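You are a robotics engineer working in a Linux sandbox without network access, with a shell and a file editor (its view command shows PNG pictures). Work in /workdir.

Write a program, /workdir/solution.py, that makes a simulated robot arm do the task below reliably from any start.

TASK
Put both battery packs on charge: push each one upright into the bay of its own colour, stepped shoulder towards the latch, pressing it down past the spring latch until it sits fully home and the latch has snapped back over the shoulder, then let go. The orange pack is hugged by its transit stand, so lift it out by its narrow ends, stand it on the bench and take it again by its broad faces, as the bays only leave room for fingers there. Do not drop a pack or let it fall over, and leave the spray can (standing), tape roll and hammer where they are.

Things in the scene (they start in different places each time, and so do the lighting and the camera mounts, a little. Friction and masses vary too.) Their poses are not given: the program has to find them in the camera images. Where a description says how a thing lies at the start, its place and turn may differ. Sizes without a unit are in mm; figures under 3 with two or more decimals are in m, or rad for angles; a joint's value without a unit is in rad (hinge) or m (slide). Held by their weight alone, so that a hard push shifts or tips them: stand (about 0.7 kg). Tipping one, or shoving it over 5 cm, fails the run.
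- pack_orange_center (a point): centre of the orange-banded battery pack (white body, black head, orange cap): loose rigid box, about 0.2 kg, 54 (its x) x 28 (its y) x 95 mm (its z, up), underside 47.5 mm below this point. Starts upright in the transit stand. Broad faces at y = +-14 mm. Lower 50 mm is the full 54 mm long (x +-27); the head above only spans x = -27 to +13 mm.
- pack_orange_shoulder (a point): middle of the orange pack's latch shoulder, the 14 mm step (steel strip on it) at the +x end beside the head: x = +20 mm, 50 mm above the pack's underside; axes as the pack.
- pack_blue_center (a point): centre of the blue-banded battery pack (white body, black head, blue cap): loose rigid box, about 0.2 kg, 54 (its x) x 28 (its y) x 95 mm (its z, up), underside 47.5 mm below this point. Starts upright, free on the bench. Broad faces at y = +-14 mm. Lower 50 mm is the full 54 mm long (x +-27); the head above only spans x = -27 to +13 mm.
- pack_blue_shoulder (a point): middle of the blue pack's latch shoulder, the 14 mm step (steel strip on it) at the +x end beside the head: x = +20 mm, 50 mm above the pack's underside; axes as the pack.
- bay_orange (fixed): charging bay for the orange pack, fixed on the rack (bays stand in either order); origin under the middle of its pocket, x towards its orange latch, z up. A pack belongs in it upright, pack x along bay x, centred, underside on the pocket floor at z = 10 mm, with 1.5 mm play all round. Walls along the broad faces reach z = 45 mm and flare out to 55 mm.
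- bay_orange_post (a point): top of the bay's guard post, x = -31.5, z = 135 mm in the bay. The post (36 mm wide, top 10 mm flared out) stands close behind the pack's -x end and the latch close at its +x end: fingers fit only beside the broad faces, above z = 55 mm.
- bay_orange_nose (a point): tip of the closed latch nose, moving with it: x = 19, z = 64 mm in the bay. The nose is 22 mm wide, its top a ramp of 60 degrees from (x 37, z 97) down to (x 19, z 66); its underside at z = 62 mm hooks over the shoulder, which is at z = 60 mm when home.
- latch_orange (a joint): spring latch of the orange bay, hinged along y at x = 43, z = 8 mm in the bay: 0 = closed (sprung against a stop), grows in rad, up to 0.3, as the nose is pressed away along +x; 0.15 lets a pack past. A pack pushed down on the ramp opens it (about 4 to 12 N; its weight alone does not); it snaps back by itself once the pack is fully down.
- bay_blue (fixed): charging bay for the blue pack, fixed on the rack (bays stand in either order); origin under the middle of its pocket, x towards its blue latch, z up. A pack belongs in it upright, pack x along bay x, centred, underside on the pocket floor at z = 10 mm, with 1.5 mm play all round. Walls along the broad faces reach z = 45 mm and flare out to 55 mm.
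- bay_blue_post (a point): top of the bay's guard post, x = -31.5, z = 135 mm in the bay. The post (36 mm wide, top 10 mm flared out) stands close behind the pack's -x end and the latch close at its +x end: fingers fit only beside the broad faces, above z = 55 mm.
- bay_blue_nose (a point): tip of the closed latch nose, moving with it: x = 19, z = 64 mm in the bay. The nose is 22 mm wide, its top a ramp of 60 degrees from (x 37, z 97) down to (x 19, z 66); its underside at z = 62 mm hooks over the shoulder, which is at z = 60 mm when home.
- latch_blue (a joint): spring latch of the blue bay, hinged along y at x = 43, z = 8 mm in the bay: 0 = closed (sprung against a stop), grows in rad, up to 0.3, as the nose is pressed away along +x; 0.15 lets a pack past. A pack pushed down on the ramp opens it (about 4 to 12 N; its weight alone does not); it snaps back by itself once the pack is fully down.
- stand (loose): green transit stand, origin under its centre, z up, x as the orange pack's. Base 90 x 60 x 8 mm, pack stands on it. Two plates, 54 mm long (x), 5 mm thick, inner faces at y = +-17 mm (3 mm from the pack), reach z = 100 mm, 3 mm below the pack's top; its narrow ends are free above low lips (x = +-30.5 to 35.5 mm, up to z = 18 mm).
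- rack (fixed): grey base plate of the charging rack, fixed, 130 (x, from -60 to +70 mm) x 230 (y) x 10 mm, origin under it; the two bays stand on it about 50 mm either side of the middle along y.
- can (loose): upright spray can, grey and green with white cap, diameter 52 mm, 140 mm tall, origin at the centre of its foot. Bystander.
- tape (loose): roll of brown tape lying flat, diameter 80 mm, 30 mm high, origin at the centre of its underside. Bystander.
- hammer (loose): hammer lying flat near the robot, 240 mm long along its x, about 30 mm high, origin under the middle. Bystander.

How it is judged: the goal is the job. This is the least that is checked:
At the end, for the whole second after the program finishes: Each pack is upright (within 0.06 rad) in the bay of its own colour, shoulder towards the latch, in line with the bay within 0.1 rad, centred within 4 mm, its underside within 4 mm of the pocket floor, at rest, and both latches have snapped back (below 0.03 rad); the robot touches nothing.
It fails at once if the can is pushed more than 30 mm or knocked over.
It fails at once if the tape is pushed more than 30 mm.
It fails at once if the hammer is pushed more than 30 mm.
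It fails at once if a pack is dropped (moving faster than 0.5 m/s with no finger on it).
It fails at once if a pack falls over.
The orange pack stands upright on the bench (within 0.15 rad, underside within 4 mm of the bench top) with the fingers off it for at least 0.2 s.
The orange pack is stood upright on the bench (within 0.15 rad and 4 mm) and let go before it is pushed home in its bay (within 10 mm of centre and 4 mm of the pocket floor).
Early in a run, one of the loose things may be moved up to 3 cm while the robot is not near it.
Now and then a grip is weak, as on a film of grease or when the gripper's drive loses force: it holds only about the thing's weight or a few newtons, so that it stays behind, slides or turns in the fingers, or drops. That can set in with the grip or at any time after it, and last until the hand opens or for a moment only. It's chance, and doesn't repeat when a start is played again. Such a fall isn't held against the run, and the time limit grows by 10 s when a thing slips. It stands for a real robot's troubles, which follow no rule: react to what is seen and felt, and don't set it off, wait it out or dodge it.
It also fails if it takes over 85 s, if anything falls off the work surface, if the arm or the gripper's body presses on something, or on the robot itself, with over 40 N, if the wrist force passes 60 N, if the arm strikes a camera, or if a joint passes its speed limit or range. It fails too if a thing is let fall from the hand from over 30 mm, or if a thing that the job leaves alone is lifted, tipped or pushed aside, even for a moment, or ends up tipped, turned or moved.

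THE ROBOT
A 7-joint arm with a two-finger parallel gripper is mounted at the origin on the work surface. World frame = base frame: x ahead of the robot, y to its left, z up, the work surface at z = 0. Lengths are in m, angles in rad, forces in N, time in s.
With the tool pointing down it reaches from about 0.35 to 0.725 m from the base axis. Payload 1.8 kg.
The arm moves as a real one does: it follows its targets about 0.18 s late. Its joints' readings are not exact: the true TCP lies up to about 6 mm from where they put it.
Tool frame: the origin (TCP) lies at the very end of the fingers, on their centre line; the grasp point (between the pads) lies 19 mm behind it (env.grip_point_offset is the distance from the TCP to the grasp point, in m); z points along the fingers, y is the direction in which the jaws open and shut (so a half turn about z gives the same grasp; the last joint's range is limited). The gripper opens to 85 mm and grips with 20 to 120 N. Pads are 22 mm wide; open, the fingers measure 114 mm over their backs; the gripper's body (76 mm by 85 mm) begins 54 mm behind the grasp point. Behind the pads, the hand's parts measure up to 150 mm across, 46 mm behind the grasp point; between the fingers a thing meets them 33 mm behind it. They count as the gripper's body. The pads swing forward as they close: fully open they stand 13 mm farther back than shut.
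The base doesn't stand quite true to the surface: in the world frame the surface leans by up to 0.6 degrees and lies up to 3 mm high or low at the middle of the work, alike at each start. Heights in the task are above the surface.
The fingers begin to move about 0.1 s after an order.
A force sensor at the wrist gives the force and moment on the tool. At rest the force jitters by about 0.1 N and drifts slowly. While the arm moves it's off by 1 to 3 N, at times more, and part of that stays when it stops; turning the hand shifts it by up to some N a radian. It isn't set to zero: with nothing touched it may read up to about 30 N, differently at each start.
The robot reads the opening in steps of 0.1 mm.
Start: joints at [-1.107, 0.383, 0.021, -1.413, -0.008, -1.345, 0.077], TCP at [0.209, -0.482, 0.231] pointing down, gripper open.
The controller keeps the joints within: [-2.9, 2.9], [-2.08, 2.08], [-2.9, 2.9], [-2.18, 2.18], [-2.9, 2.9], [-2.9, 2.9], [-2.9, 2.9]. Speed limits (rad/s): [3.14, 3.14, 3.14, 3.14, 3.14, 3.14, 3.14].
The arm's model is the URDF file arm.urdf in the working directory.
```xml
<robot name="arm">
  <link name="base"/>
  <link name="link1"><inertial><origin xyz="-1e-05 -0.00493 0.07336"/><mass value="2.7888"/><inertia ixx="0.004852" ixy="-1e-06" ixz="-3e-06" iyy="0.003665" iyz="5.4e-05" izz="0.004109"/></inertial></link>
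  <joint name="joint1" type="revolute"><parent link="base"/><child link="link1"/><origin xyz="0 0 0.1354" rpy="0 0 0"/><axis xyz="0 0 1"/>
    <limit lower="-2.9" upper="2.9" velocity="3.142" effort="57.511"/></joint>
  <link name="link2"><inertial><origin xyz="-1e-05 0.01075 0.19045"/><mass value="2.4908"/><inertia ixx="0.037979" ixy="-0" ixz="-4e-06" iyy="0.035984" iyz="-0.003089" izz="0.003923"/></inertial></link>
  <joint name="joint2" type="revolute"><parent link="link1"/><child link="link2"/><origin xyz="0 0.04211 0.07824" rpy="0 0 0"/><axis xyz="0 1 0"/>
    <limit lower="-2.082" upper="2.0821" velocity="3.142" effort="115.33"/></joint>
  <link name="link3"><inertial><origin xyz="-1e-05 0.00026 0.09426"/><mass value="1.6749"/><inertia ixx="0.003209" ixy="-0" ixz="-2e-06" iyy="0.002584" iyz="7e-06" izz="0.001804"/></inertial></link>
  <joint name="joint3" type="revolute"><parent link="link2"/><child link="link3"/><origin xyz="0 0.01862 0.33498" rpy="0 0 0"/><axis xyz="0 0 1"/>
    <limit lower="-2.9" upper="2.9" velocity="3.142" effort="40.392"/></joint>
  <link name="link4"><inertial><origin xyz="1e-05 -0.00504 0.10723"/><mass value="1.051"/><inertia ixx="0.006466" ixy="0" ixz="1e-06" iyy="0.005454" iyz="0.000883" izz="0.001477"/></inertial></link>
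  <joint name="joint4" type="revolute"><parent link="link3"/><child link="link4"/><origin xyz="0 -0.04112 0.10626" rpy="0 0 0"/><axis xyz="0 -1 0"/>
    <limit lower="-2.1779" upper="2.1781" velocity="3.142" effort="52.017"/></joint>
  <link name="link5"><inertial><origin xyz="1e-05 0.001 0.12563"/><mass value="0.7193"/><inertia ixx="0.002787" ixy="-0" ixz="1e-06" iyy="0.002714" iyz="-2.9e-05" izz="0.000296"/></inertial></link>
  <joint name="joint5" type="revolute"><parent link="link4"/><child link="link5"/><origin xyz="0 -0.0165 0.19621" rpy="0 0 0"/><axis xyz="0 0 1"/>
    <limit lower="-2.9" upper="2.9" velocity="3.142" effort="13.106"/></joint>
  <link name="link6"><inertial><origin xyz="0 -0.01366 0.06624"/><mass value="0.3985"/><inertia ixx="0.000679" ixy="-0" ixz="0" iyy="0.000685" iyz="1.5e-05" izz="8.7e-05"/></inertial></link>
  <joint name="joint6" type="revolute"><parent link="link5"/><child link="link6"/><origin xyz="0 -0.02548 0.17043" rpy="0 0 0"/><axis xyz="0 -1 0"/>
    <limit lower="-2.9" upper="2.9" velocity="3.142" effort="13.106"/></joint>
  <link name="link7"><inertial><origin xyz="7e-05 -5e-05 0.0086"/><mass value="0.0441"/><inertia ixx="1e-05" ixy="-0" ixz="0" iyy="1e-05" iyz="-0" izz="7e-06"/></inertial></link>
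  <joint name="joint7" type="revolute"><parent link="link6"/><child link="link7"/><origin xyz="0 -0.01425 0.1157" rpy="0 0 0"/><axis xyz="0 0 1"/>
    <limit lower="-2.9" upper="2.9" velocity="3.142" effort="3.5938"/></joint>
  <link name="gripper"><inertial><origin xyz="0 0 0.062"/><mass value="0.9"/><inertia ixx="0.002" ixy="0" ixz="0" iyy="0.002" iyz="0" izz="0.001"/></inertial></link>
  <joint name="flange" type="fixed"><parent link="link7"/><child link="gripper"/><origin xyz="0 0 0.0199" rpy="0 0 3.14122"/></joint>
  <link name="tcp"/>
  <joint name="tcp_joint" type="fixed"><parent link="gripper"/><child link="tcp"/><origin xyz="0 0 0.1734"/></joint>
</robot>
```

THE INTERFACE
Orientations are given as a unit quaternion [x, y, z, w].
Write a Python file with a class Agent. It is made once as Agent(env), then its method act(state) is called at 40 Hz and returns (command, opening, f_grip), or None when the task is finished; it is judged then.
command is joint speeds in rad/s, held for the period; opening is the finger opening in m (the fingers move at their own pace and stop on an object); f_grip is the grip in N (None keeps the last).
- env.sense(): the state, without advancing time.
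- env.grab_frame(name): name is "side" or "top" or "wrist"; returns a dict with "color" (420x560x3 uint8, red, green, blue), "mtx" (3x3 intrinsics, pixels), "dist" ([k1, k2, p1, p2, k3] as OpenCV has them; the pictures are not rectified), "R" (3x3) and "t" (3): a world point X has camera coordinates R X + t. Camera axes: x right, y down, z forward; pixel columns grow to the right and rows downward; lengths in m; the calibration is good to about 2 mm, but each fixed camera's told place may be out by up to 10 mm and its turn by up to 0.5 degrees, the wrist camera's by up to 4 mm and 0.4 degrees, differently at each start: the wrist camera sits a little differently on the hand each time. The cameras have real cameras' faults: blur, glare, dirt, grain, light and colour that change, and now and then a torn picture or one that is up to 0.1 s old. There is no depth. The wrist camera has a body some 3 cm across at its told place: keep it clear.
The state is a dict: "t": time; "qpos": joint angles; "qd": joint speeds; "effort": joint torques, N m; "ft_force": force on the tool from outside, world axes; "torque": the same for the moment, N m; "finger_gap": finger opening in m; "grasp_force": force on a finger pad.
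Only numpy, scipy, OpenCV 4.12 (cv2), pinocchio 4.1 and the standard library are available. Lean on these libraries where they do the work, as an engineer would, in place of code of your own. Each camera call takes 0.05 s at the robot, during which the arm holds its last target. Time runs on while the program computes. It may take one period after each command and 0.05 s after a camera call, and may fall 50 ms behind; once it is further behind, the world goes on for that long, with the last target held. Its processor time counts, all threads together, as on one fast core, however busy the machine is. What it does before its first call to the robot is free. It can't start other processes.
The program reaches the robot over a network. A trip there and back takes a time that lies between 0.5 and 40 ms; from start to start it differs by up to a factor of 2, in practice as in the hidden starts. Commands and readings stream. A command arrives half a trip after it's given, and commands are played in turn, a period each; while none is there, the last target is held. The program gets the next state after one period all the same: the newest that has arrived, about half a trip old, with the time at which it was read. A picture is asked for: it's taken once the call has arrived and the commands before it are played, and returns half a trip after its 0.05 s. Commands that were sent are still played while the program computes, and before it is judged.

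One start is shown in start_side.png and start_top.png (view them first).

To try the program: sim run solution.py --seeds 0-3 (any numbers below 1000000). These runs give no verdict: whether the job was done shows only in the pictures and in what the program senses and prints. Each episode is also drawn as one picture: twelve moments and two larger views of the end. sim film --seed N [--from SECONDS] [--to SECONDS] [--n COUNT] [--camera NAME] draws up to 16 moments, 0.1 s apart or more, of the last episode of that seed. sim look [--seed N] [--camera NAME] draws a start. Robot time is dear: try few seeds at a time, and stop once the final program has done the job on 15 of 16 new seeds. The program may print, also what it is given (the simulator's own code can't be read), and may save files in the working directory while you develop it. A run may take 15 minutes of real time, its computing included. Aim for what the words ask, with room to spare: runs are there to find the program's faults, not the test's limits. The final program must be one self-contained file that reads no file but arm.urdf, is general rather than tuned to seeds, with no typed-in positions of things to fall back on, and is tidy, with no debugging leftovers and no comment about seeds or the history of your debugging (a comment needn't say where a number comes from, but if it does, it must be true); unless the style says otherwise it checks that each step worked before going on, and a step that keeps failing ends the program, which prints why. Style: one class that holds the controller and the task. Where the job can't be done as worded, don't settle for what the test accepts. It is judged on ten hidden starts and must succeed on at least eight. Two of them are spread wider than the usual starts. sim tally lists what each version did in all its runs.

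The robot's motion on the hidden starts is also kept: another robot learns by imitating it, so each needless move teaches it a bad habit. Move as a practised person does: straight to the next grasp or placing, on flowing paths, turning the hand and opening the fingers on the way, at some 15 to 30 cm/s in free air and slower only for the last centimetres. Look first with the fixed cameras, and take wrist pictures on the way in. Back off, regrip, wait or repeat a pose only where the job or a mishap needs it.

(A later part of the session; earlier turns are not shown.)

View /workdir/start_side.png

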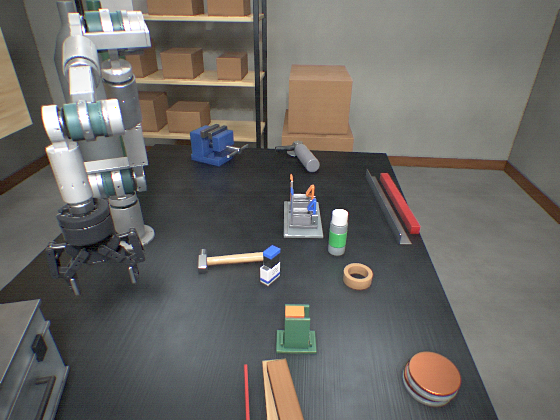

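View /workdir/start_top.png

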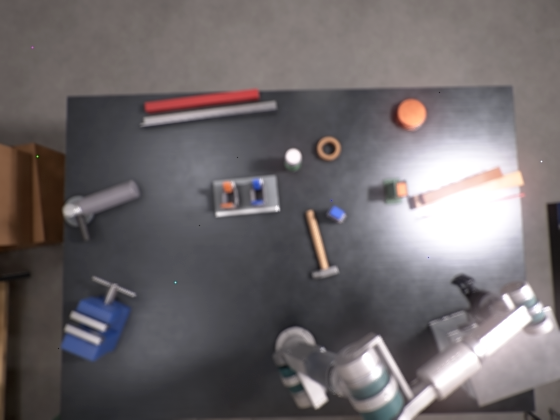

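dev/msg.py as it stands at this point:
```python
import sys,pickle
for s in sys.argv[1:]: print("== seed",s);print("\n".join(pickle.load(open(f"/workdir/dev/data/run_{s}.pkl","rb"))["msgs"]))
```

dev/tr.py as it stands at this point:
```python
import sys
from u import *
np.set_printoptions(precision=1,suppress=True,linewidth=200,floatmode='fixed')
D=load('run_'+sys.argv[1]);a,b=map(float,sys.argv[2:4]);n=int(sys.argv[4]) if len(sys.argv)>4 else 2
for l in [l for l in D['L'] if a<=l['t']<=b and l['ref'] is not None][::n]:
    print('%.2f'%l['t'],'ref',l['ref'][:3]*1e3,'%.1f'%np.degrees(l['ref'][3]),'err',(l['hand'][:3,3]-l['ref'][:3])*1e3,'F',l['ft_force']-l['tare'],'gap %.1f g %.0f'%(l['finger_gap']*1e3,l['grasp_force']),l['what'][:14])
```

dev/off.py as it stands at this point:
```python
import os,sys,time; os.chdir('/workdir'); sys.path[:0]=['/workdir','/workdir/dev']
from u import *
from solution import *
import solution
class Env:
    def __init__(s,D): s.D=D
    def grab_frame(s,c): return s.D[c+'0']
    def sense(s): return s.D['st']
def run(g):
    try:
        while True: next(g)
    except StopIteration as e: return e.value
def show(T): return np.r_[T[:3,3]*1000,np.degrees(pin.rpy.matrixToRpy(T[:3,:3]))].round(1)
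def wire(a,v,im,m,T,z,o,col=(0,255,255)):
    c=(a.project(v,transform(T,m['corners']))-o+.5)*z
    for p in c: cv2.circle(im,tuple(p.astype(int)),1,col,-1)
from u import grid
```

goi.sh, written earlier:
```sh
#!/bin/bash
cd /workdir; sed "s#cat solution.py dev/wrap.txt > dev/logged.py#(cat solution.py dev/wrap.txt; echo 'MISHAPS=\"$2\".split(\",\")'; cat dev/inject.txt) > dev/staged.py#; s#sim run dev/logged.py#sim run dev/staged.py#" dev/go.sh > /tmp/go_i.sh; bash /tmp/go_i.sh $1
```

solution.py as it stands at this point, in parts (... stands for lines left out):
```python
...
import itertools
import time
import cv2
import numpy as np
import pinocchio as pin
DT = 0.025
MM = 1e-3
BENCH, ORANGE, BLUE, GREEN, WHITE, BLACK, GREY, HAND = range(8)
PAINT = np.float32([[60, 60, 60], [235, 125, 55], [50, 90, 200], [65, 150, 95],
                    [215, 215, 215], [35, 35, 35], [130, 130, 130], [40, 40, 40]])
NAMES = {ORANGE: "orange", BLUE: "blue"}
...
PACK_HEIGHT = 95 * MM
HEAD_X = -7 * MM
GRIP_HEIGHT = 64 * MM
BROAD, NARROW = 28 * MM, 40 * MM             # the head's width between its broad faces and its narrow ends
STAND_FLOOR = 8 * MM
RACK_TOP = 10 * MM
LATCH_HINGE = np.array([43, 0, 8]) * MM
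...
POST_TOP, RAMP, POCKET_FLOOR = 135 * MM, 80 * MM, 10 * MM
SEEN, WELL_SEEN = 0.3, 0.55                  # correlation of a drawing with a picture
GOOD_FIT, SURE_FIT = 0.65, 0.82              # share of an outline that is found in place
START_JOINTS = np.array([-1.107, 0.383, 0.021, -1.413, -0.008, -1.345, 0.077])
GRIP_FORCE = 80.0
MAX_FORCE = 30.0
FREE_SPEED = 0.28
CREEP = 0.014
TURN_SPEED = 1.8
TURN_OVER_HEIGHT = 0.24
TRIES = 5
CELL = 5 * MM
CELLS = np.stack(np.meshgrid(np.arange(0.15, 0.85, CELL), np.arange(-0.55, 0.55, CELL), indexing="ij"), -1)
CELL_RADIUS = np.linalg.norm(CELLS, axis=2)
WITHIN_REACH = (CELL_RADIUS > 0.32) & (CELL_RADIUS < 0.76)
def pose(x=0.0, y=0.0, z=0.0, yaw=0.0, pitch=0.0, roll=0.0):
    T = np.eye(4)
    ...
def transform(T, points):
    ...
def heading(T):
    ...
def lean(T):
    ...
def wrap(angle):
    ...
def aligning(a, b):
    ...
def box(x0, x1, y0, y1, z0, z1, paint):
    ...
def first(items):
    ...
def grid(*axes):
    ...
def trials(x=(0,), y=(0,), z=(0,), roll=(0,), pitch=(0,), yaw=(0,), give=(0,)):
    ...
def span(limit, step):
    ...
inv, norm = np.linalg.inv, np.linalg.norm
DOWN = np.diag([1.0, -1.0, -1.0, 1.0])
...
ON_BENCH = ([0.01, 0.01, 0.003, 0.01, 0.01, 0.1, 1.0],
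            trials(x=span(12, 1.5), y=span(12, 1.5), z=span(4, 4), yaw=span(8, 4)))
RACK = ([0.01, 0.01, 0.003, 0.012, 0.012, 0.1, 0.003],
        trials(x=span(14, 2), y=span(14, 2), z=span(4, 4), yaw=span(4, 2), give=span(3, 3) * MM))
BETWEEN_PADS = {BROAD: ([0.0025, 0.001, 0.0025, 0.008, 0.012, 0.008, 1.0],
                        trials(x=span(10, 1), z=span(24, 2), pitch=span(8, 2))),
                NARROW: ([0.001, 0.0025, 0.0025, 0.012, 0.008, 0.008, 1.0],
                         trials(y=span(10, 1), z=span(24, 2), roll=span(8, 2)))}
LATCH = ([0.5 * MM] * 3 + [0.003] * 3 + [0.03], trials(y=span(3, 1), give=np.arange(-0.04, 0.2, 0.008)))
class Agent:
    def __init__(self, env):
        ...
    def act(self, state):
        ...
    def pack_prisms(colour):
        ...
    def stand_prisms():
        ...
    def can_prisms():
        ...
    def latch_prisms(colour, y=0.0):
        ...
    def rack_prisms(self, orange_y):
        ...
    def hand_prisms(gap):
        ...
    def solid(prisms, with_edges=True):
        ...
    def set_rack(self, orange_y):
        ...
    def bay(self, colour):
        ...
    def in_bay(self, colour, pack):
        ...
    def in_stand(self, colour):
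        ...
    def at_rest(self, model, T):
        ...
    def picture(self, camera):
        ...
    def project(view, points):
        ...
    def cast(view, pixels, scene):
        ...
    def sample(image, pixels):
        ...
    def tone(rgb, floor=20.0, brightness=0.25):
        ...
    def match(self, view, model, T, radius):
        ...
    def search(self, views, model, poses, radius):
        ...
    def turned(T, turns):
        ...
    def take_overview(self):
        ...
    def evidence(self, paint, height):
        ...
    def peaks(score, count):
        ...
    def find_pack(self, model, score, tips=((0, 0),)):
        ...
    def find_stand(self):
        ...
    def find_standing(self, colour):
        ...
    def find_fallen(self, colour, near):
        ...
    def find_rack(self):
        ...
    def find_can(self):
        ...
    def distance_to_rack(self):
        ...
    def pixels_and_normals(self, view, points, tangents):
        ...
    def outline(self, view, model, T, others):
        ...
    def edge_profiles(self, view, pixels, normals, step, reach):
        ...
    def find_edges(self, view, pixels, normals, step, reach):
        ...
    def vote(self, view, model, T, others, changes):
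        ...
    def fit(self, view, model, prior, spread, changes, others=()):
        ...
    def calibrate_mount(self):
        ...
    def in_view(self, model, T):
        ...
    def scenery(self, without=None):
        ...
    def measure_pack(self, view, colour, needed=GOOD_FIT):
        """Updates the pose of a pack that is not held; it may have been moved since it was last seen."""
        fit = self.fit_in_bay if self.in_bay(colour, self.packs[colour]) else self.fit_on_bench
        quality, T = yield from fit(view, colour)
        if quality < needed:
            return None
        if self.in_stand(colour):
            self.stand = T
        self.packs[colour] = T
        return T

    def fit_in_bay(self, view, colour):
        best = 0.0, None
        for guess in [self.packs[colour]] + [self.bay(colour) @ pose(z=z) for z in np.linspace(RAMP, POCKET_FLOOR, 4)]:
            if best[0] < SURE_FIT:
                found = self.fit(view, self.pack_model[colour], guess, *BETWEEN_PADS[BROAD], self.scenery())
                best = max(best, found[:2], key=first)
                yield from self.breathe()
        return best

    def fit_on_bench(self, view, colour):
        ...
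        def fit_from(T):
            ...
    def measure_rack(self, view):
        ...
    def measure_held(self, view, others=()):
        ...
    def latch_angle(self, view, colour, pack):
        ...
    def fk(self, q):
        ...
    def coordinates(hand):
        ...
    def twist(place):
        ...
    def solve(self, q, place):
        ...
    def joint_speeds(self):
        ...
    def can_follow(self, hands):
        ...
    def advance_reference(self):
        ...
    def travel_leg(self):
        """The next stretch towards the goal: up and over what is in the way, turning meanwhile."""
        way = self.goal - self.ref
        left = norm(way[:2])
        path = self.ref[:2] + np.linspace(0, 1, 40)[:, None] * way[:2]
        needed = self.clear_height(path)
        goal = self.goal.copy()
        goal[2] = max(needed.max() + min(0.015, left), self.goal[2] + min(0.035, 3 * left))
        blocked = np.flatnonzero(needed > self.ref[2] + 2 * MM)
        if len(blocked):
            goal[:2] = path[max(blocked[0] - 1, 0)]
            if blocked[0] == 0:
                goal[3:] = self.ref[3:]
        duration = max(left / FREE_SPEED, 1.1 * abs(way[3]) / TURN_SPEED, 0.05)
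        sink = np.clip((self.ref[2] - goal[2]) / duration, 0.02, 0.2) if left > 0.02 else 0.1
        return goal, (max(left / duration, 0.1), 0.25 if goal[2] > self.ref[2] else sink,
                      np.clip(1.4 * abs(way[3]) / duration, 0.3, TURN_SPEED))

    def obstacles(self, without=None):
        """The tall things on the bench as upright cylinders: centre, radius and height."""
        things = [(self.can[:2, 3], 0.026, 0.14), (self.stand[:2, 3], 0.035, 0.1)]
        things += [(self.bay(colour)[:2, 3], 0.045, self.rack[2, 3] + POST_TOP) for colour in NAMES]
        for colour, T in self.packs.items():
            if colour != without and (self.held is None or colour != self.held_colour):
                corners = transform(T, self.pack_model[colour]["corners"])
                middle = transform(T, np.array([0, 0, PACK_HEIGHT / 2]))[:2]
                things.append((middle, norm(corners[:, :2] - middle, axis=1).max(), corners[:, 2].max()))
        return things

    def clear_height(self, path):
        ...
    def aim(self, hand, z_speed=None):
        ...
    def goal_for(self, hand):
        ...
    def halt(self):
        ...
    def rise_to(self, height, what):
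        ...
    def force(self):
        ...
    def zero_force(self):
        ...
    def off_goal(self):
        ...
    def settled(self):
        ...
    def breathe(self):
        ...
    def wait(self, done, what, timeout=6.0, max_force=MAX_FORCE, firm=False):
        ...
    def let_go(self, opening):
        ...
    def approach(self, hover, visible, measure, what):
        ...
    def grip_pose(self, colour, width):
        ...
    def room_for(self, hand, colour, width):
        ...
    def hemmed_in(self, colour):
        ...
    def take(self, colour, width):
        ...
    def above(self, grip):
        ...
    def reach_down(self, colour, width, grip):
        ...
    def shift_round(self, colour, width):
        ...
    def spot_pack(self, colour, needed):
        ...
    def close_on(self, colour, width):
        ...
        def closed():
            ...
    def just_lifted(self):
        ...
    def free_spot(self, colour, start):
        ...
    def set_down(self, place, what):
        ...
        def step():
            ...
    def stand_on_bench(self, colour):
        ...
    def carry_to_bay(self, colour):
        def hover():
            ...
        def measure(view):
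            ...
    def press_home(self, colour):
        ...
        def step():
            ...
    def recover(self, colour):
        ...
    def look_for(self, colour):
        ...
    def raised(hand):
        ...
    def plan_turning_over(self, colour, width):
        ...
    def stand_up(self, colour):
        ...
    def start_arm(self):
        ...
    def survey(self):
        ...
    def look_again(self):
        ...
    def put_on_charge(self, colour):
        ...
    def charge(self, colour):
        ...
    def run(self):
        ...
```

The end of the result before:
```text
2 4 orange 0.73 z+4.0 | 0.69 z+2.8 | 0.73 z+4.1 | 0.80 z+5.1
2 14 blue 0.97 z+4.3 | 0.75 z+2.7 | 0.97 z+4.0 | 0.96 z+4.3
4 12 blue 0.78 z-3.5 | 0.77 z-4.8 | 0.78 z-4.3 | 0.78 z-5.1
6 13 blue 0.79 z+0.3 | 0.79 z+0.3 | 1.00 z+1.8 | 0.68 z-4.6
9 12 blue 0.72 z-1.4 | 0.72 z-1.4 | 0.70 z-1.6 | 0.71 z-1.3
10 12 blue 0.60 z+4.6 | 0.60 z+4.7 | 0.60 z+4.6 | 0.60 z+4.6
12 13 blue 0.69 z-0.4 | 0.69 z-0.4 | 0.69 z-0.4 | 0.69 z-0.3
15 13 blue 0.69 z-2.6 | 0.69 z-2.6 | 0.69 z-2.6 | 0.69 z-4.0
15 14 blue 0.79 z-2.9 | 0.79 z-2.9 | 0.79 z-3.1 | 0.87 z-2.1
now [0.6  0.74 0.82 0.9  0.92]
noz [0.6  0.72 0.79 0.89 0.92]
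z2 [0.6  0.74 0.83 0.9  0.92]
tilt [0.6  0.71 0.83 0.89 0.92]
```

```bash
cd /workdir && python3 - <<'E'
s=open('solution.py').read()
a='''        if quality < needed:
            return None
        if self.in_stand'''
assert a in s
s=s.replace(a,'''        confirms = norm((T - self.packs[colour])[:2, 3]) < 3 * MM and np.abs(T - self.packs[colour]).max() < 0.05
        if quality < needed - 0.12 * confirms:
            return None
        if self.in_stand''').replace("        best = 0.0, None\n        for guess in","        best = 0.0, self.packs[colour]\n        for guess in")
open('solution.py','w').write(s)
s=open('dev/inject.txt').read()
s=s.replace("        if c==BLUE and s.once('left","""        if w==BROAD and s.once('tip_'+NAMES[c]):
            s.aim(pose(z=.003)@s.packs[c]@pose(roll=SIDE*.7)@pose(y=SIDE*.014)@inv(s.held),.06) if False else s.aim(pose(z=.006)@s.hand@pose(roll=SIDE*.6),.05)
            yield from s.wait(s.settled,'staging',max_force=40)
            s.held=None;s.opening=.07
            yield from s.wait(lambda:s.state['finger_gap']>.06,'staging')
            yield from s.rise_to(.17,'staging')
            s.aim(pose(*s.hand[:3,3],s.goal[3])@DOWN)
            yield from s.wait(s.settled,'staging')
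            raise RuntimeError('staged: tipped over')
        if c==BLUE and s.once('left""").replace("s.aim(pose(z=.003)@s.packs[c]@pose(roll=SIDE*.7)@pose(y=SIDE*.014)@inv(s.held),.06) if False else ","").replace("_Logged=Agent","SIDE=1\n_Logged=Agent")
open('dev/inject.txt','w').write(s)
E
dev/goi.sh 16 tip_orange; python3 dev/msg.py 16 | sed -n '/STAGED/,$p'
```

```text
seed 16: ran (54.56 s, 0.07 s of it while the program computed)
  peaks (forces smoothed over 0.04 s; joint_speed as a share of its limit): {'wrist_N': 17.32, 'joint_speed': 0.77}
    5.4 s: the pack slipped out while standing the orange pack on the bench
    staged tip_orange
    16.9 s: staged: tipped over
    35.9 s: the grip went weak while carrying the orange pack to its bay
    53.2 s: both packs are latched in their bays
    weak: 5.11:41 5.31:9 35.71:38 35.91:38 36.11:36 36.40:35 36.60:36 36.80:38 37.00:38 37.20:38 37.40:38 37.60:38 standing the orange pack on the bench z 70
    pictures 31
seed 16 drawn, picture: /workdir/pics/film_41_16.png
1 run
13.20 STAGED tip_orange
13.20 staging
16.90 stopping
16.90 looking for the orange pack
17.12   fit 10 orange q=0.09 [469.5, -258.4, -2.8, -0.0, 0.0, -4.4] give 0.0000 off 1.3 z 160
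17.27   fit 10 orange q=0.11 [448.2, -274.9, -2.9, -0.0, 0.0, -5.3] give 0.0000 off 0.8 z 160
17.45   fit 10 orange q=0.09 [431.9, -273.5, -2.4, -0.0, -0.0, -5.0] give 0.0000 off 0.6 z 160
17.48   fit 10 orange q=0.11 [435.4, -262.2, -2.8, 0.2, -0.0, 175.5] give 0.0000 off 0.5 z 160
17.50   fit 11 orange q=0.15 [468.1, -276.3, -2.5, 0.0, 0.0, -5.3] give 0.0000 off 0.5 z 160
17.65   fit 11 orange q=0.10 [469.8, -283.2, -3.2, 0.0, 0.1, 14.1] give 0.0000 off 0.5 z 160
17.82   fit 11 orange q=0.15 [468.7, -295.4, -1.8, 0.0, -0.0, 111.4] give 0.0000 off 0.4 z 160
17.85   fit 11 orange q=0.12 [474.0, -308.7, -1.7, 0.1, 0.0, -67.2] give 0.0000 off 0.4 z 160
20.61 found 0.467 [486.1, -411.5, -2.6, 0.0, 0.0, -0.0]
21.68 found 0.786 [467.6, -250.5, 11.4, 90.0, 0.0, -5.0]
23.01 found 0.423 [475.2, -426.0, 5.4, 0.0, 0.0, -175.0]
23.01 reaching for the orange pack
24.23   fit 14 orange q=0.95 [464.7, -242.8, 10.3, 90.1, 0.0, -4.3] give 0.0000 off 57.7 z 154
24.65   fit 15 orange q=1.00 [467.9, -244.1, 12.2, 90.5, -0.1, -5.8] give 0.0000 off 7.5 z 138
26.12 closing the fingers
26.48 standing the fallen orange pack up
29.65   fit 16 orange(hand) q=0.97 [-56.1, 7.1, -43.3, 49.5, 0.4, 89.5] give 0.0000 off 2.8 z 239
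31.35 letting go
31.57 standing the fallen orange pack up
32.38 reaching for the orange pack
33.33   fit 17 orange q=0.97 [393.3, -59.6, 0.7, -0.1, 0.2, -5.4] give 0.0000 off 28.6 z 119
33.79   fit 18 orange q=0.95 [393.5, -59.0, 0.7, -0.4, 0.1, -5.3] give 0.0000 off 8.0 z 112
34.63 closing the fingers
34.98 carrying the orange pack to its bay
35.88 standing the orange pack on the bench
35.88 standing the orange pack on the bench
36.23   fit 19 orange(hand) q=0.94 [6.5, -0.4, -68.6, 0.1, -3.4, 0.0] give 0.0000 off 70.1 z 232
37.62 letting go
37.85 changing the grip on the orange pack
37.85   fit 20 orange q=0.96 [386.9, 39.6, -1.1, -0.4, 0.8, -6.4] give 0.0000 off 4.1 z 69
37.85 changing the grip on the orange pack
38.20 closing the fingers
38.55 carrying the orange pack to its bay
39.65   fit 21 orange(hand) q=0.94 [1.8, -0.3, -63.8, -0.0, 0.7, -0.1] give 0.0000 off 137.2 z 243
39.77   fit 21 rack q=0.96 [602.9, 248.5, 7.6, 0.2, -0.1, -7.6] give 0.0041 off 102.6 z 251
40.42   fit 22 orange(hand) q=0.94 [1.8, -0.2, -64.5, -0.1, 0.5, -0.1] give 0.0000 off 7.7 z 241
40.54   fit 22 rack q=0.94 [601.6, 248.2, 5.2, 0.2, 0.3, -7.7] give -0.0006 off 3.1 z 233
40.54 pressing the orange pack home
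43.19   fit 23 orange(hand) q=0.89 [2.4, -0.2, -64.4, -0.1, 0.3, -0.1] give 0.0000 off 1.3 z 80
43.19   fit 23 other q=0.86 [595.3, 202.8, 5.0, 0.0, 0.4, -7.7] give 0.0044 off 1.3 z 80
43.19 letting go
44.12 found 0.845 [505.2, -27.8, 0.4, 0.0, -0.0, 50.0]
44.14 reaching for the blue pack
45.34   fit 26 blue q=0.82 [505.0, -25.2, -3.6, 0.2, 0.4, 49.3] give 0.0000 off 26.6 z 150
45.49   fit 27 blue q=0.87 [505.2, -24.3, -1.7, 0.3, 0.7, 48.8] give 0.0000 off 7.4 z 142
46.53 closing the fingers
46.88 carrying the blue pack to its bay
48.28   fit 28 blue(hand) q=0.94 [0.9, -0.1, -64.5, -0.0, 1.3, 0.0] give 0.0000 off 137.8 z 248
48.40   fit 28 rack q=0.92 [603.0, 248.8, 10.6, -0.1, 0.3, -8.4] give 0.0005 off 102.1 z 249
48.98   fit 29 blue(hand) q=0.87 [1.1, 0.3, -63.5, -0.1, 1.7, 0.1] give 0.0000 off 7.2 z 244
49.09   fit 29 blue(hand) q=0.87 [1.1, 0.3, -63.5, -0.1, 1.7, 0.1] give 0.0000 off 1.4 z 238
49.12   fit 29 rack q=0.93 [602.4, 248.3, 9.1, 0.3, 0.1, -7.4] give -0.0008 off 1.1 z 237
49.19 pressing the blue pack home
52.09   fit 30 blue(hand) q=0.87 [2.2, 0.2, -64.4, 0.0, 0.9, 0.1] give 0.0000 off 1.7 z 80
52.22   fit 30 blue(hand) q=0.92 [3.4, 0.1, -64.3, -0.0, 0.2, 0.0] give 0.0000 off 1.7 z 80
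52.22   fit 30 other q=0.78 [608.9, 297.0, 9.2, 0.2, 0.2, -7.3] give 0.0412 off 1.7 z 80
52.22 letting go
52.44 leaving
53.22 mount [2.8, 0.2, 2.6, -0.0, -0.0, 0.0] half spacing -46.764
```

View /workdir/pics/film_41_16.png

```bash
cd /workdir/dev; python3 msg.py 16 | sed '/STAGED/,$d'; python3 tr.py 16 4.9 6.2 2;  python3 tr.py 16 35.5 37.9 4
```

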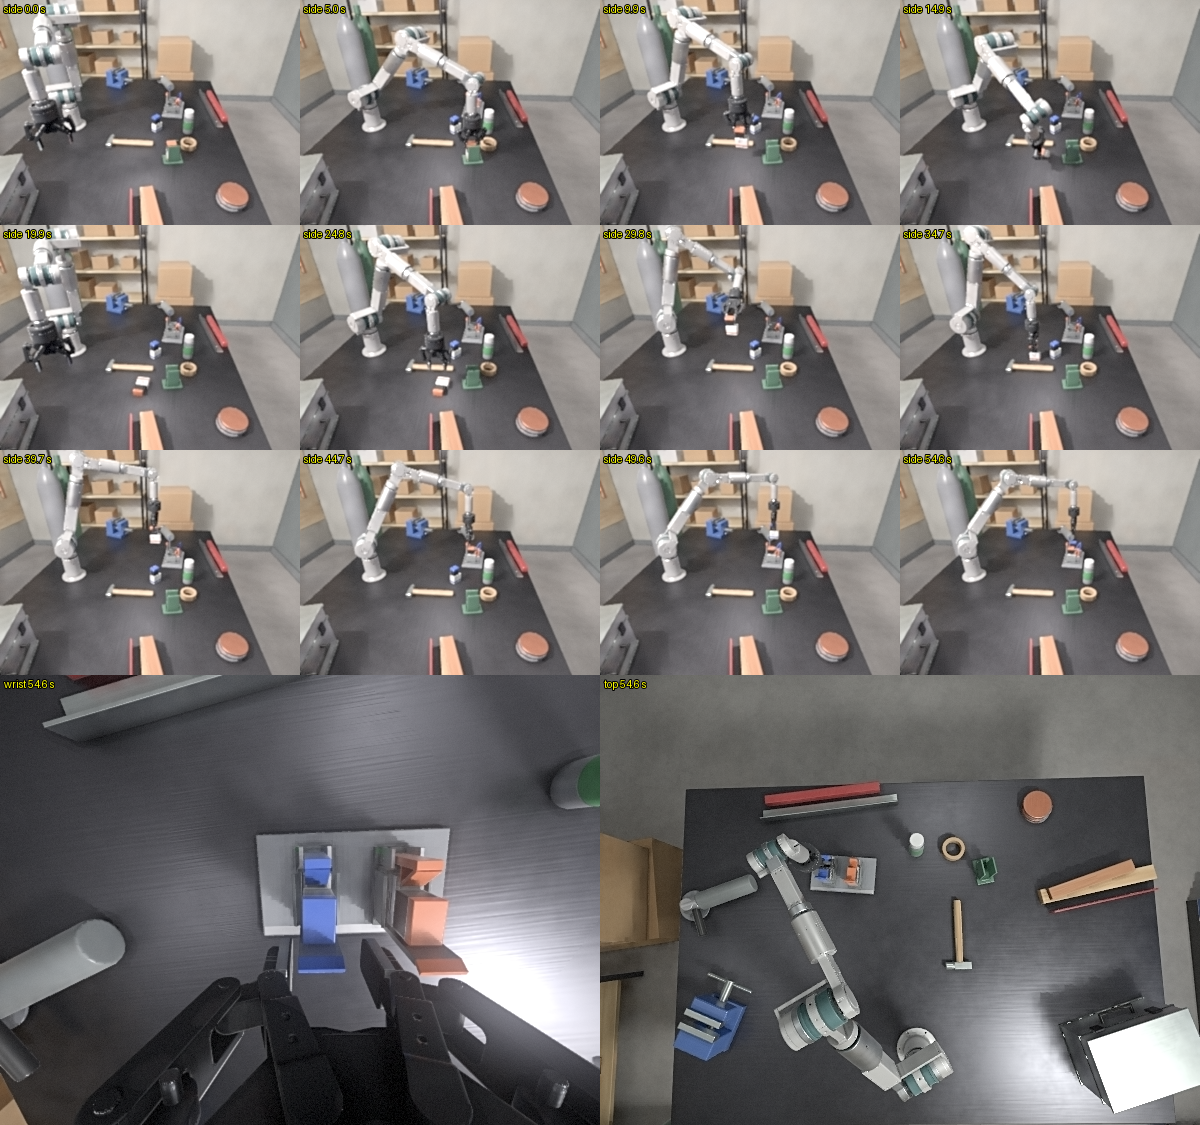

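```text
== seed 16
0.82 found 0.722 [607.4, -258.9, 8.0, 0.0, -0.0, 10.0]
1.40 found 0.857 [513.3, -11.6, 0.0, 0.0, -0.0, 55.0]
1.45 reaching for the orange pack
2.92   fit 3 stand q=0.95 [605.0, -252.6, 6.1, 1.1, 0.2, 11.4] give 0.0000 off 137.1 z 177
3.62   fit 4 stand q=0.96 [605.7, -253.0, 5.7, 0.6, 0.7, 11.0] give 0.0000 off 7.5 z 147
4.56 closing the fingers
4.91 standing the orange pack on the bench
5.41 stopping
5.83 looking for the orange pack
6.26   fit 5 stand q=0.85 [605.3, -253.0, 5.0, 0.3, -0.3, 10.6] give 0.0000 off 0.4 z 167
6.26 reaching for the orange pack
6.26   fit 6 stand q=0.84 [605.3, -252.9, 5.1, 0.4, -0.4, 10.5] give 0.0000 off 0.5 z 167
6.47   fit 7 stand q=0.87 [605.4, -253.1, 5.3, 0.2, -0.4, 10.6] give 0.0000 off 0.5 z 167
7.87 closing the fingers
8.22 standing the orange pack on the bench
9.34   fit 8 orange(hand) q=0.93 [-0.4, 6.2, -66.0, -0.4, 0.1, 90.1] give 0.0000 off 86.6 z 189
10.96 letting go
11.18 changing the grip on the orange pack
12.38   fit 9 orange q=0.95 [466.2, -264.4, -0.5, -0.0, 1.2, -3.3] give 0.0000 off 11.5 z 60
12.85 closing the fingers
4.91 ref [ 598.8 -254.3   70.4] -79.0 err [-0.2 -0.4 -0.0] F [-0.9 -0.8 -1.0] gap 38.8 g 84 standing the o
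4.96 ref [ 598.8 -254.3   73.8] -79.0 err [-0.2 -0.3 -3.5] F [-0.8 -0.4  1.3] gap 38.8 g 84 standing the o
5.01 ref [ 598.8 -254.3   80.0] -79.0 err [-0.2 -0.4 -9.7] F [-1.0 -0.2  1.9] gap 38.8 g 84 standing the o
5.06 ref [ 598.8 -254.3   88.9] -79.0 err [ -0.3  -0.6 -18.6] F [-0.9 -0.1  2.6] gap 38.8 g 84 standing the o
5.11 ref [ 598.8 -254.3  100.6] -79.0 err [ -0.5  -0.4 -30.4] F [-0.4 -0.4  1.5] gap 39.5 g 41 standing the o
5.16 ref [ 598.8 -254.3  113.1] -79.0 err [ -0.7   0.0 -43.0] F [ 0.5 -0.9 -1.0] gap 39.8 g 19 standing the o
5.21 ref [ 598.8 -254.3  125.6] -79.0 err [ -2.3   2.0 -53.8] F [-1.7 -0.9 -3.6] gap 39.8 g 17 standing the o
5.26 ref [ 598.8 -254.3  138.1] -79.0 err [ -2.7   3.7 -60.0] F [ 0.0 -1.0 -4.0] gap 39.8 g 14 standing the o
5.31 ref [ 598.8 -254.3  150.6] -79.0 err [ -2.1   2.5 -62.7] F [-1.6  0.4 -3.6] gap 39.8 g 10 standing the o
5.36 ref [ 598.8 -254.3  162.6] -79.0 err [ -1.3   2.6 -63.7] F [-1.6 -0.1 -1.3] gap 39.3 g 6 standing the o
5.41 ref [ 598.8 -254.3  167.9] -79.0 err [ -1.2   2.6 -57.4] F [-2.0 -1.2 -3.7] gap 31.4 g 0 stopping
5.46 ref [ 598.8 -254.3  167.9] -79.0 err [ -1.1   2.0 -45.4] F [-1.6 -0.1 -1.5] gap 23.5 g 0 stopping
5.51 ref [ 598.8 -254.3  167.9] -79.0 err [ -0.8   1.9 -33.4] F [-0.1 -0.0 -0.2] gap 15.4 g 0 stopping
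5.56 ref [ 598.8 -254.3  167.9] -79.0 err [ -0.7   0.9 -22.8] F [-0.3  0.2  0.8] gap 7.4 g 0 stopping
5.61 ref [ 598.8 -254.3  167.9] -79.0 err [ -0.6   0.5 -15.4] F [-1.8 -0.6  0.5] gap 0.6 g 0 stopping
5.66 ref [ 598.8 -254.3  167.9] -79.0 err [ -0.9   0.5 -10.9] F [-1.3 -0.3  0.1] gap 0.0 g 0 stopping
5.71 ref [ 598.8 -254.3  167.9] -79.0 err [-0.8  1.3 -7.9] F [-0.3  0.0 -0.8] gap 0.0 g 0 stopping
5.76 ref [ 598.8 -254.3  167.9] -79.0 err [-0.8  1.3 -5.9] F [-0.7 -0.3 -0.1] gap 0.0 g 0 stopping
5.81 ref [ 598.8 -254.3  167.9] -79.0 err [-0.8  1.0 -4.5] F [-0.7 -0.3 -1.1] gap 0.0 g 0 stopping
5.86 ref [ 598.8 -254.3  167.9] -79.0 err [-0.7  0.8 -3.4] F [-0.4  0.1 -1.0] gap 0.0 g 0 looking for th
5.91 ref [ 598.8 -254.3  167.9] -79.0 err [-0.7  0.4 -2.6] F [-0.5 -0.3 -0.7] gap 0.0 g 0 looking for th
5.96 ref [ 598.8 -254.3  167.9] -79.0 err [-0.6  0.6 -2.1] F [-0.5  0.4 -1.0] gap 0.0 g 0 looking for th
6.01 ref [ 598.8 -254.3  167.9] -79.0 err [-0.4  0.6 -1.7] F [-0.4  0.4 -1.2] gap 3.6 g 0 looking for th
6.06 ref [ 598.8 -254.3  167.9] -79.0 err [-0.4  0.4 -1.3] F [-0.7  0.3 -1.0] gap 10.8 g 0 looking for th
6.11 ref [ 598.8 -254.3  167.9] -79.0 err [-0.4  0.2 -1.1] F [-0.7 -0.1 -0.9] gap 18.3 g 0 looking for th
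6.16 ref [ 598.8 -254.3  167.9] -79.0 err [-0.4  0.2 -0.9] F [-0.8 -0.1 -0.7] gap 25.9 g 0 looking for th
35.51 ref [413.5 -32.7 176.8] -6.0 err [-23.4 -23.2 -64.1] F [ 0.6 -0.1 -3.5] gap 26.7 g 81 carrying the o
35.61 ref [429.0 -13.3 201.8] -6.0 err [-32.3 -35.7 -65.2] F [-0.8 -1.2 -1.9] gap 27.2 g 52 carrying the o
35.71 ref [446.4   8.6 226.5] -6.0 err [-39.8 -45.8 -65.4] F [-0.3 -0.2 -1.5] gap 27.4 g 39 carrying the o
35.81 ref [463.9  30.5 244.9] -6.0 err [-43.5 -51.9 -58.6] F [ 0.7 -0.6 -2.7] gap 27.4 g 39 carrying the o
35.91 ref [471.0  41.4 248.5] -6.0 err [-33.6 -42.7 -36.9] F [ 0.6  0.1 -2.3] gap 27.4 g 39 standing the o
36.01 ref [460.8  41.2 236.2] -6.0 err [ -6.3 -19.3  -5.1] F [ 0.9  0.0 -0.8] gap 27.4 g 39 standing the o
36.11 ref [441.7  40.9 217.9] -6.0 err [21.2 -1.0 20.7] F [ 1.5  3.6 -2.4] gap 27.4 g 37 standing the o
36.21 ref [418.7  40.5 198.9] -6.0 err [42.8 -2.1 36.1] F [ 1.6 -0.6 -0.7] gap 27.4 g 36 standing the o
36.40 ref [401.3  40.6 179.6] -6.0 err [28.3 -0.2 28.5] F [ 0.1  2.1 -4.7] gap 27.4 g 35 standing the o
36.50 ref [391.6  40.7 168.0] -6.0 err [28.0  0.4 30.1] F [ 1.2 -0.3 -0.9] gap 27.4 g 32 standing the o
36.60 ref [388.8  40.7 152.9] -6.0 err [18.1  0.1 31.7] F [ 0.3 -0.1 -1.5] gap 27.2 g 36 standing the o
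36.70 ref [388.0  40.7 136.9] -6.0 err [ 8.3  0.1 35.9] F [-2.2 -0.8  1.8] gap 27.2 g 38 standing the o
36.80 ref [387.7  40.7 120.9] -6.0 err [ 4.4  0.1 38.0] F [-0.5 -0.9  0.8] gap 27.2 g 38 standing the o
36.90 ref [387.6  40.7 104.9] -6.0 err [ 2.9  0.3 38.7] F [-1.5 -1.3 -1.3] gap 27.2 g 38 standing the o
37.00 ref [387.6  40.7  89.4] -6.0 err [ 2.0  0.3 38.5] F [-1.6 -1.1 -0.4] gap 27.2 g 38 standing the o
37.10 ref [387.6  40.7  79.4] -6.0 err [ 1.6  0.3 32.6] F [ 0.5 -0.9  0.5] gap 27.2 g 38 standing the o
37.20 ref [387.6  40.7  73.8] -6.0 err [ 1.2  0.3 23.2] F [-0.1 -0.4  1.2] gap 27.2 g 38 standing the o
37.30 ref [387.6  40.7  70.7] -6.0 err [ 1.0  0.1 14.8] F [-0.3 -0.6 -0.2] gap 27.2 g 38 standing the o
37.40 ref [387.6  40.7  68.9] -6.0 err [ 0.6 -0.2  8.9] F [ 0.1 -0.2 -0.5] gap 27.2 g 38 standing the o
37.50 ref [387.6  40.7  67.5] -6.0 err [ 0.4 -0.7  5.6] F [ 0.4 -0.6 -0.1] gap 27.2 g 38 standing the o
37.60 ref [387.6  40.7  66.1] -6.0 err [-0.5 -1.1  4.6] F [-0.7  0.3  4.5] gap 27.2 g 39 standing the o
37.70 ref [387.6  40.7  70.3] -6.0 err [-0.5 -1.1 -1.1] F [-1.4 -0.2  7.9] gap 27.2 g 40 letting go
37.80 ref [387.6  40.7  70.3] -6.0 err [-0.2 -0.6 -1.8] F [-0.2 -1.0  2.4] gap 30.9 g 0 letting go
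```

```bash
cd /workdir/dev; sim tally | tail -6; python3 - <<'E'
from off import *
for s in (0,1,2,4,6,7,8,9,10,11,12,13,15):
    L=load('run_%d'%s)['L']
    i=[i for i,l in enumerate(L) if l['what'].startswith('standing')][0]
    seg=[l for l in L[i:i+60] if l['hand'][2,3]<L[i]['hand'][2,3]+.092]
    R=L[i]['hand'][:2,:2]
    d=np.array([(l['hand'][:2,3]-L[i]['hand'][:2,3])@R for l in seg])*1e3;F=np.array([(l['ft_force']-l['tare'])[:2]@R for l in seg]);z=np.array([l['hand'][2,3]-L[i]['hand'][2,3] for l in seg])*1e3
    print(s,'across plates',d[::2,0].round(1),'F',np.abs(F[:,0]).max().round(1),'z',z[::2].round(0)[-8:])
E
```

```text
version 8, dev/logged.py: 8 runs, on seeds 6-13; peak wrist force 19 N, highest fall 0 mm, largest shift of a thing to be left alone 4 mm
version 9, dev/staged.py: 1 runs, on seeds 14; peak wrist force 30 N, highest fall 0 mm, largest shift of a thing to be left alone 1 mm
version 10, dev/staged.py: 1 runs, on seeds 14; peak wrist force 23 N, highest fall 18 mm, largest shift of a thing to be left alone 1 mm
version 11, dev/staged.py: 1 runs, on seeds 15; peak wrist force 20 N, highest fall 17 mm, largest shift of a thing to be left alone 1 mm
version 12, dev/staged.py: 1 runs, on seeds 16; peak wrist force 17 N, highest fall 0 mm, largest shift of a thing to be left alone 3 mm
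The program as it stands hasn't run.
0 across plates [ 0.  -0.1 -0.2 -0.1 -0.1 -0.9 -4.  -4.5 -4.1 -3.6 -3.3 -3.  -2.7 -2.5 -2.3] F 3.1 z [ 8. 18. 28. 40. 51. 63. 75. 85.]
1 across plates [ 0.  -0.1 -0.1 -0.1 -0.1 -0.2 -1.4 -1.8 -1.8 -1.8 -1.7 -1.3 -1.  -0.4 -0.2] F 2.0 z [ 9. 19. 30. 41. 53. 65. 77. 87.]
2 across plates [ 0.  -0.3 -0.3 -0.3 -0.2 -1.2 -4.2 -4.5 -4.3 -3.8 -3.5 -3.1 -2.9 -2.6 -2.5] F 1.7 z [ 8. 18. 28. 40. 52. 64. 75. 86.]
4 across plates [ 0.  -0.2 -0.2 -0.2 -0.2 -1.2 -4.3 -4.6 -4.3 -3.8 -3.6 -3.1 -2.8 -2.6 -2.5] F 2.9 z [ 9. 18. 29. 40. 52. 64. 75. 85.]
6 across plates [ 0.  -0.1 -0.1 -0.1 -0.1 -0.8 -3.5 -3.4 -3.7 -3.8 -3.6 -3.4 -2.9 -2.4 -1.8] F 2.1 z [11. 21. 32. 44. 56. 68. 79. 89.]
7 across plates [ 0.  -0.5 -0.5 -0.5 -0.5 -1.7 -4.4 -5.1 -4.7 -4.2 -3.9 -3.7 -3.4 -3.1 -2.8] F 2.1 z [ 8. 18. 28. 40. 52. 64. 75. 86.]
8 across plates [ 0.  -0.   0.   0.  -0.  -0.8 -2.2 -2.4 -2.  -2.1 -1.6 -1.2 -0.8 -1.2 -1.3] F 2.5 z [12. 22. 33. 44. 56. 68. 79. 89.]
9 across plates [   0.    -0.     0.    -0.     0.    -0.3   -2.2   -3.8   -3.8   -4.1   -4.    -3.7   -3.5   -3.1   -2.5 -168.2 -181.8] F 5.7 z [27. 39. 50. 63. 74. 85. 84. 78.]
10 across plates [ 0.   0.   0.  -0.  -0.  -0.3 -2.  -2.9 -2.7 -3.1 -3.1 -2.6 -2.5 -2.  -1.4] F 2.8 z [10. 20. 30. 42. 54. 66. 77. 87.]
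11 across plates [ 0.  -0.3 -0.3 -0.3 -0.3 -1.2 -3.5 -4.1 -3.8 -3.2 -2.7 -2.5 -2.6 -2.4 -2.1] F 2.6 z [10. 20. 31. 42. 54. 66. 77. 87.]
12 across plates [ 0.  -0.1 -0.1 -0.1 -0.1 -1.6 -3.7 -3.7 -3.6 -3.1 -2.7 -2.3 -2.5 -2.6 -2.4] F 1.8 z [10. 19. 29. 41. 52. 64. 76. 86.]
13 across plates [ 0.  -0.1 -0.1 -0.  -0.  -1.8 -3.4 -3.5 -3.3 -2.8 -2.5 -2.8 -2.8 -2.3 -2. ] F 2.6 z [12. 21. 31. 43. 55. 66. 78. 88.]
15 across plates [ 0.  -0.  -0.  -0.  -0.  -1.7 -3.1 -2.7 -2.5 -2.2 -1.7 -1.3 -1.6 -1.7 -1.4] F 2.0 z [12. 22. 33. 44. 56. 68. 79. 89.]
```

```bash
cd /workdir/dev; cat > t_lag.py <<'E'
from off import *
from scipy.optimize import least_squares
from scipy.signal import lfilter
A=Agent(None)
for s in (7,8,11,12,15):
    L=[l for l in load('run_%d'%s)['L'] if l['ref'] is not None]
    q=START_JOINTS.copy();Q=[]
    for l in L:
        q=q.copy();q[2]+=np.clip(-4*q[2],-.9,.9)*DT;q=A.solve(A.solve(q,l['ref']),l['ref']);Q.append(q)
    t=np.array([l['t'] for l in L]);Q=np.array(Q);P=np.array([l['qpos'] for l in L])
    ok=np.array([l['what'][:4] in('reac','stan','carr') for l in L])&(t<t[0]+12)
    tt=np.arange(t[0],t[-1],.005);out=[]
    for j in (0,1,3,5,6):
        u=np.interp(tt,t,Q[:,j])
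        def res(p):
            y=u-u[0]
            for tau in (p[1],):
                a=np.exp(-.005/abs(tau));y=lfilter([1-a],[1,-a],y)
            y=y+u[0];v=np.gradient(y,.005)
            return (np.interp(t-p[0],tt,y-p[3]*np.tanh(v/.02))+p[2]-P[:,j])[ok]
        r=least_squares(res,[.12,.1,0,0],loss='soft_l1',f_scale=.002,x_scale=[.01,.01,.001,.001]);out.append('j%d d%.3f tau%.3f sum%.3f c%.1f rms%.1f'%(j+1,r.x[0],r.x[1],r.x[0]+r.x[1],1e3*r.x[3],1e3*r.fun.std()))
    print(s,' | '.join(out))
E
python3 t_lag.py
```

```text
7 j1 d0.151 tau0.095 sum0.246 c-0.3 rms1.7 | j2 d0.157 tau0.101 sum0.258 c1.2 rms2.2 | j4 d0.135 tau0.112 sum0.248 c2.3 rms2.4 | j6 d0.125 tau0.122 sum0.247 c1.7 rms2.1 | j7 d0.130 tau0.113 sum0.243 c0.9 rms2.0
8 j1 d0.140 tau0.090 sum0.230 c0.4 rms2.1 | j2 d0.137 tau0.101 sum0.238 c1.1 rms2.2 | j4 d0.118 tau0.115 sum0.233 c1.6 rms2.8 | j6 d0.114 tau0.113 sum0.226 c2.2 rms2.5 | j7 d0.128 tau0.095 sum0.222 c0.9 rms2.1
11 j1 d0.143 tau0.096 sum0.239 c-0.5 rms2.0 | j2 d0.143 tau0.103 sum0.246 c2.0 rms1.9 | j4 d0.130 tau0.109 sum0.239 c1.8 rms2.4 | j6 d0.123 tau0.115 sum0.237 c1.0 rms2.3 | j7 d0.124 tau0.110 sum0.235 c0.3 rms2.2
12 j1 d0.144 tau0.103 sum0.247 c1.1 rms2.0 | j2 d0.153 tau0.106 sum0.259 c0.6 rms2.1 | j4 d0.134 tau0.116 sum0.250 c1.7 rms2.9 | j6 d0.134 tau0.111 sum0.245 c1.6 rms2.5 | j7 d0.137 tau0.102 sum0.239 c0.5 rms1.8
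15 j1 d0.134 tau0.097 sum0.231 c0.5 rms1.7 | j2 d0.137 tau0.103 sum0.240 c1.8 rms2.0 | j4 d0.120 tau0.113 sum0.233 c1.2 rms2.6 | j6 d0.120 tau0.110 sum0.230 c0.6 rms2.3 | j7 d0.125 tau0.098 sum0.223 c0.5 rms2.9
```

```bash
cd /workdir; python3 - <<'E'
s=open('solution.py').read()
i=s.index("        blocked = np.flatnonzero(needed > self.ref[2]");j=s.index("    def obstacles(")
s=s[:i]+'''        blocked, climb = np.flatnonzero(needed > self.ref[2] + 2 * MM), 0.25
        if len(blocked):
            goal[:2] = path[max(blocked[0] - 1, 0)]
            if blocked[0] == 0:
                # A load is drawn out gently, as the arm strays sideways when it sets off fast.
                goal[3:], climb = self.ref[3:], 0.25 if self.held is None else 0.15
        duration = max(left / FREE_SPEED, 1.1 * abs(way[3]) / TURN_SPEED, 0.05)
        sink = np.clip((self.ref[2] - goal[2]) / duration, 0.02, 0.2) if left > 0.02 else 0.1
        return goal, (max(left / duration, 0.1), climb if goal[2] > self.ref[2] else sink,
                      np.clip(1.4 * abs(way[3]) / duration, 0.3, TURN_SPEED))

'''+s[j:]
open('solution.py','w').write(s)
E
cd dev; cat > t_reach.py <<'E'
from off import *
A=Agent(None)
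def sim(goals,hang=None):
    A.target=START_JOINTS.copy();A.ref=A.coordinates(A.fk(A.target));A.goal=A.ref.copy();A.speed=np.zeros(6)
    A.can=pose(2,2);A.stand=pose(2,2);A.set_rack(.05);A.packs={};out=[]
    for g,held in goals:
        A.rack=pose(*g[:2,3]) if held else pose(2,2);A.held=pose(z=.064) if held else None;A.aim(g);err=vmax=acc=0;last=np.zeros(7)
        for k in range(200):
            A.advance_reference();v=A.joint_speeds();err=max(err,norm(A.fk(A.target)[:3,3]-A.ref[:3]));vmax=max(vmax,np.abs(v).max());acc=max(acc,np.abs(v-last).max());last=v
        out.append('err %.1f end %.1f v %.1f dv %.1f q4 %.2f'%(err*1e3,1e3*norm(A.fk(A.target)[:3,3]-g[:3,3]),vmax,acc,A.target[3]))
    return out
for r in (.36,.68,.70,.72,.74):
  for yaw in (0,.8,3):
    a=.5;print(r,yaw,sim([(pose(.5,0,.06,yaw)@DOWN,0),(pose(r*np.cos(a),r*np.sin(a),.218,yaw)@DOWN,1),(pose(r,0,.06,yaw)@DOWN,0)])[1:])
E
python3 t_reach.py
```

```text
0.36 0 ['err 0.0 end 0.0 v 0.7 dv 0.1 q4 -1.89', 'err 6.8 end 6.8 v 0.8 dv 0.1 q4 -2.14']
0.36 0.8 ['err 0.0 end 0.0 v 0.7 dv 0.1 q4 -1.89', 'err 6.8 end 6.8 v 0.8 dv 0.1 q4 -2.14']
0.36 3 ['err 0.0 end 0.0 v 1.4 dv 0.1 q4 -1.89', 'err 64.1 end 64.1 v 1.6 dv 0.9 q4 -2.14']
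0.68 0 ['err 0.0 end 0.0 v 0.9 dv 0.2 q4 -0.78', 'err 0.0 end 0.0 v 0.5 dv 0.1 q4 -1.07']
0.68 0.8 ['err 0.0 end 0.0 v 0.9 dv 0.2 q4 -0.78', 'err 0.0 end 0.0 v 0.5 dv 0.1 q4 -1.07']
0.68 3 ['err 0.0 end 0.0 v 1.1 dv 0.2 q4 -0.78', 'err 0.0 end 0.0 v 0.9 dv 0.9 q4 -1.19']
0.7 0 ['err 0.0 end 0.0 v 1.1 dv 0.2 q4 -0.65', 'err 0.0 end 0.0 v 0.5 dv 0.1 q4 -0.97']
0.7 0.8 ['err 0.0 end 0.0 v 1.1 dv 0.2 q4 -0.65', 'err 0.0 end 0.0 v 0.5 dv 0.1 q4 -0.97']
0.7 3 ['err 0.0 end 0.0 v 1.1 dv 0.2 q4 -0.65', 'err 0.0 end 0.0 v 0.9 dv 0.9 q4 -1.09']
0.72 0 ['err 0.0 end 0.0 v 1.3 dv 0.4 q4 -0.49', 'err 0.0 end 0.0 v 0.6 dv 0.2 q4 -0.86']
0.72 0.8 ['err 0.0 end 0.0 v 1.3 dv 0.4 q4 -0.49', 'err 0.0 end 0.0 v 0.6 dv 0.2 q4 -0.86']
0.72 3 ['err 0.0 end 0.0 v 1.3 dv 0.4 q4 -0.49', 'err 0.0 end 0.0 v 0.9 dv 0.9 q4 -0.98']
0.74 0 ['err 5.8 end 0.0 v 2.4 dv 4.8 q4 0.23', 'err 0.0 end 0.0 v 1.0 dv 0.3 q4 0.73']
0.74 0.8 ['err 5.8 end 0.0 v 2.4 dv 4.8 q4 0.23', 'err 0.0 end 0.0 v 1.0 dv 0.3 q4 0.73']
0.74 3 ['err 5.8 end 0.0 v 2.4 dv 4.8 q4 -0.23', 'err 0.0 end 0.0 v 1.2 dv 0.9 q4 -0.86']
```

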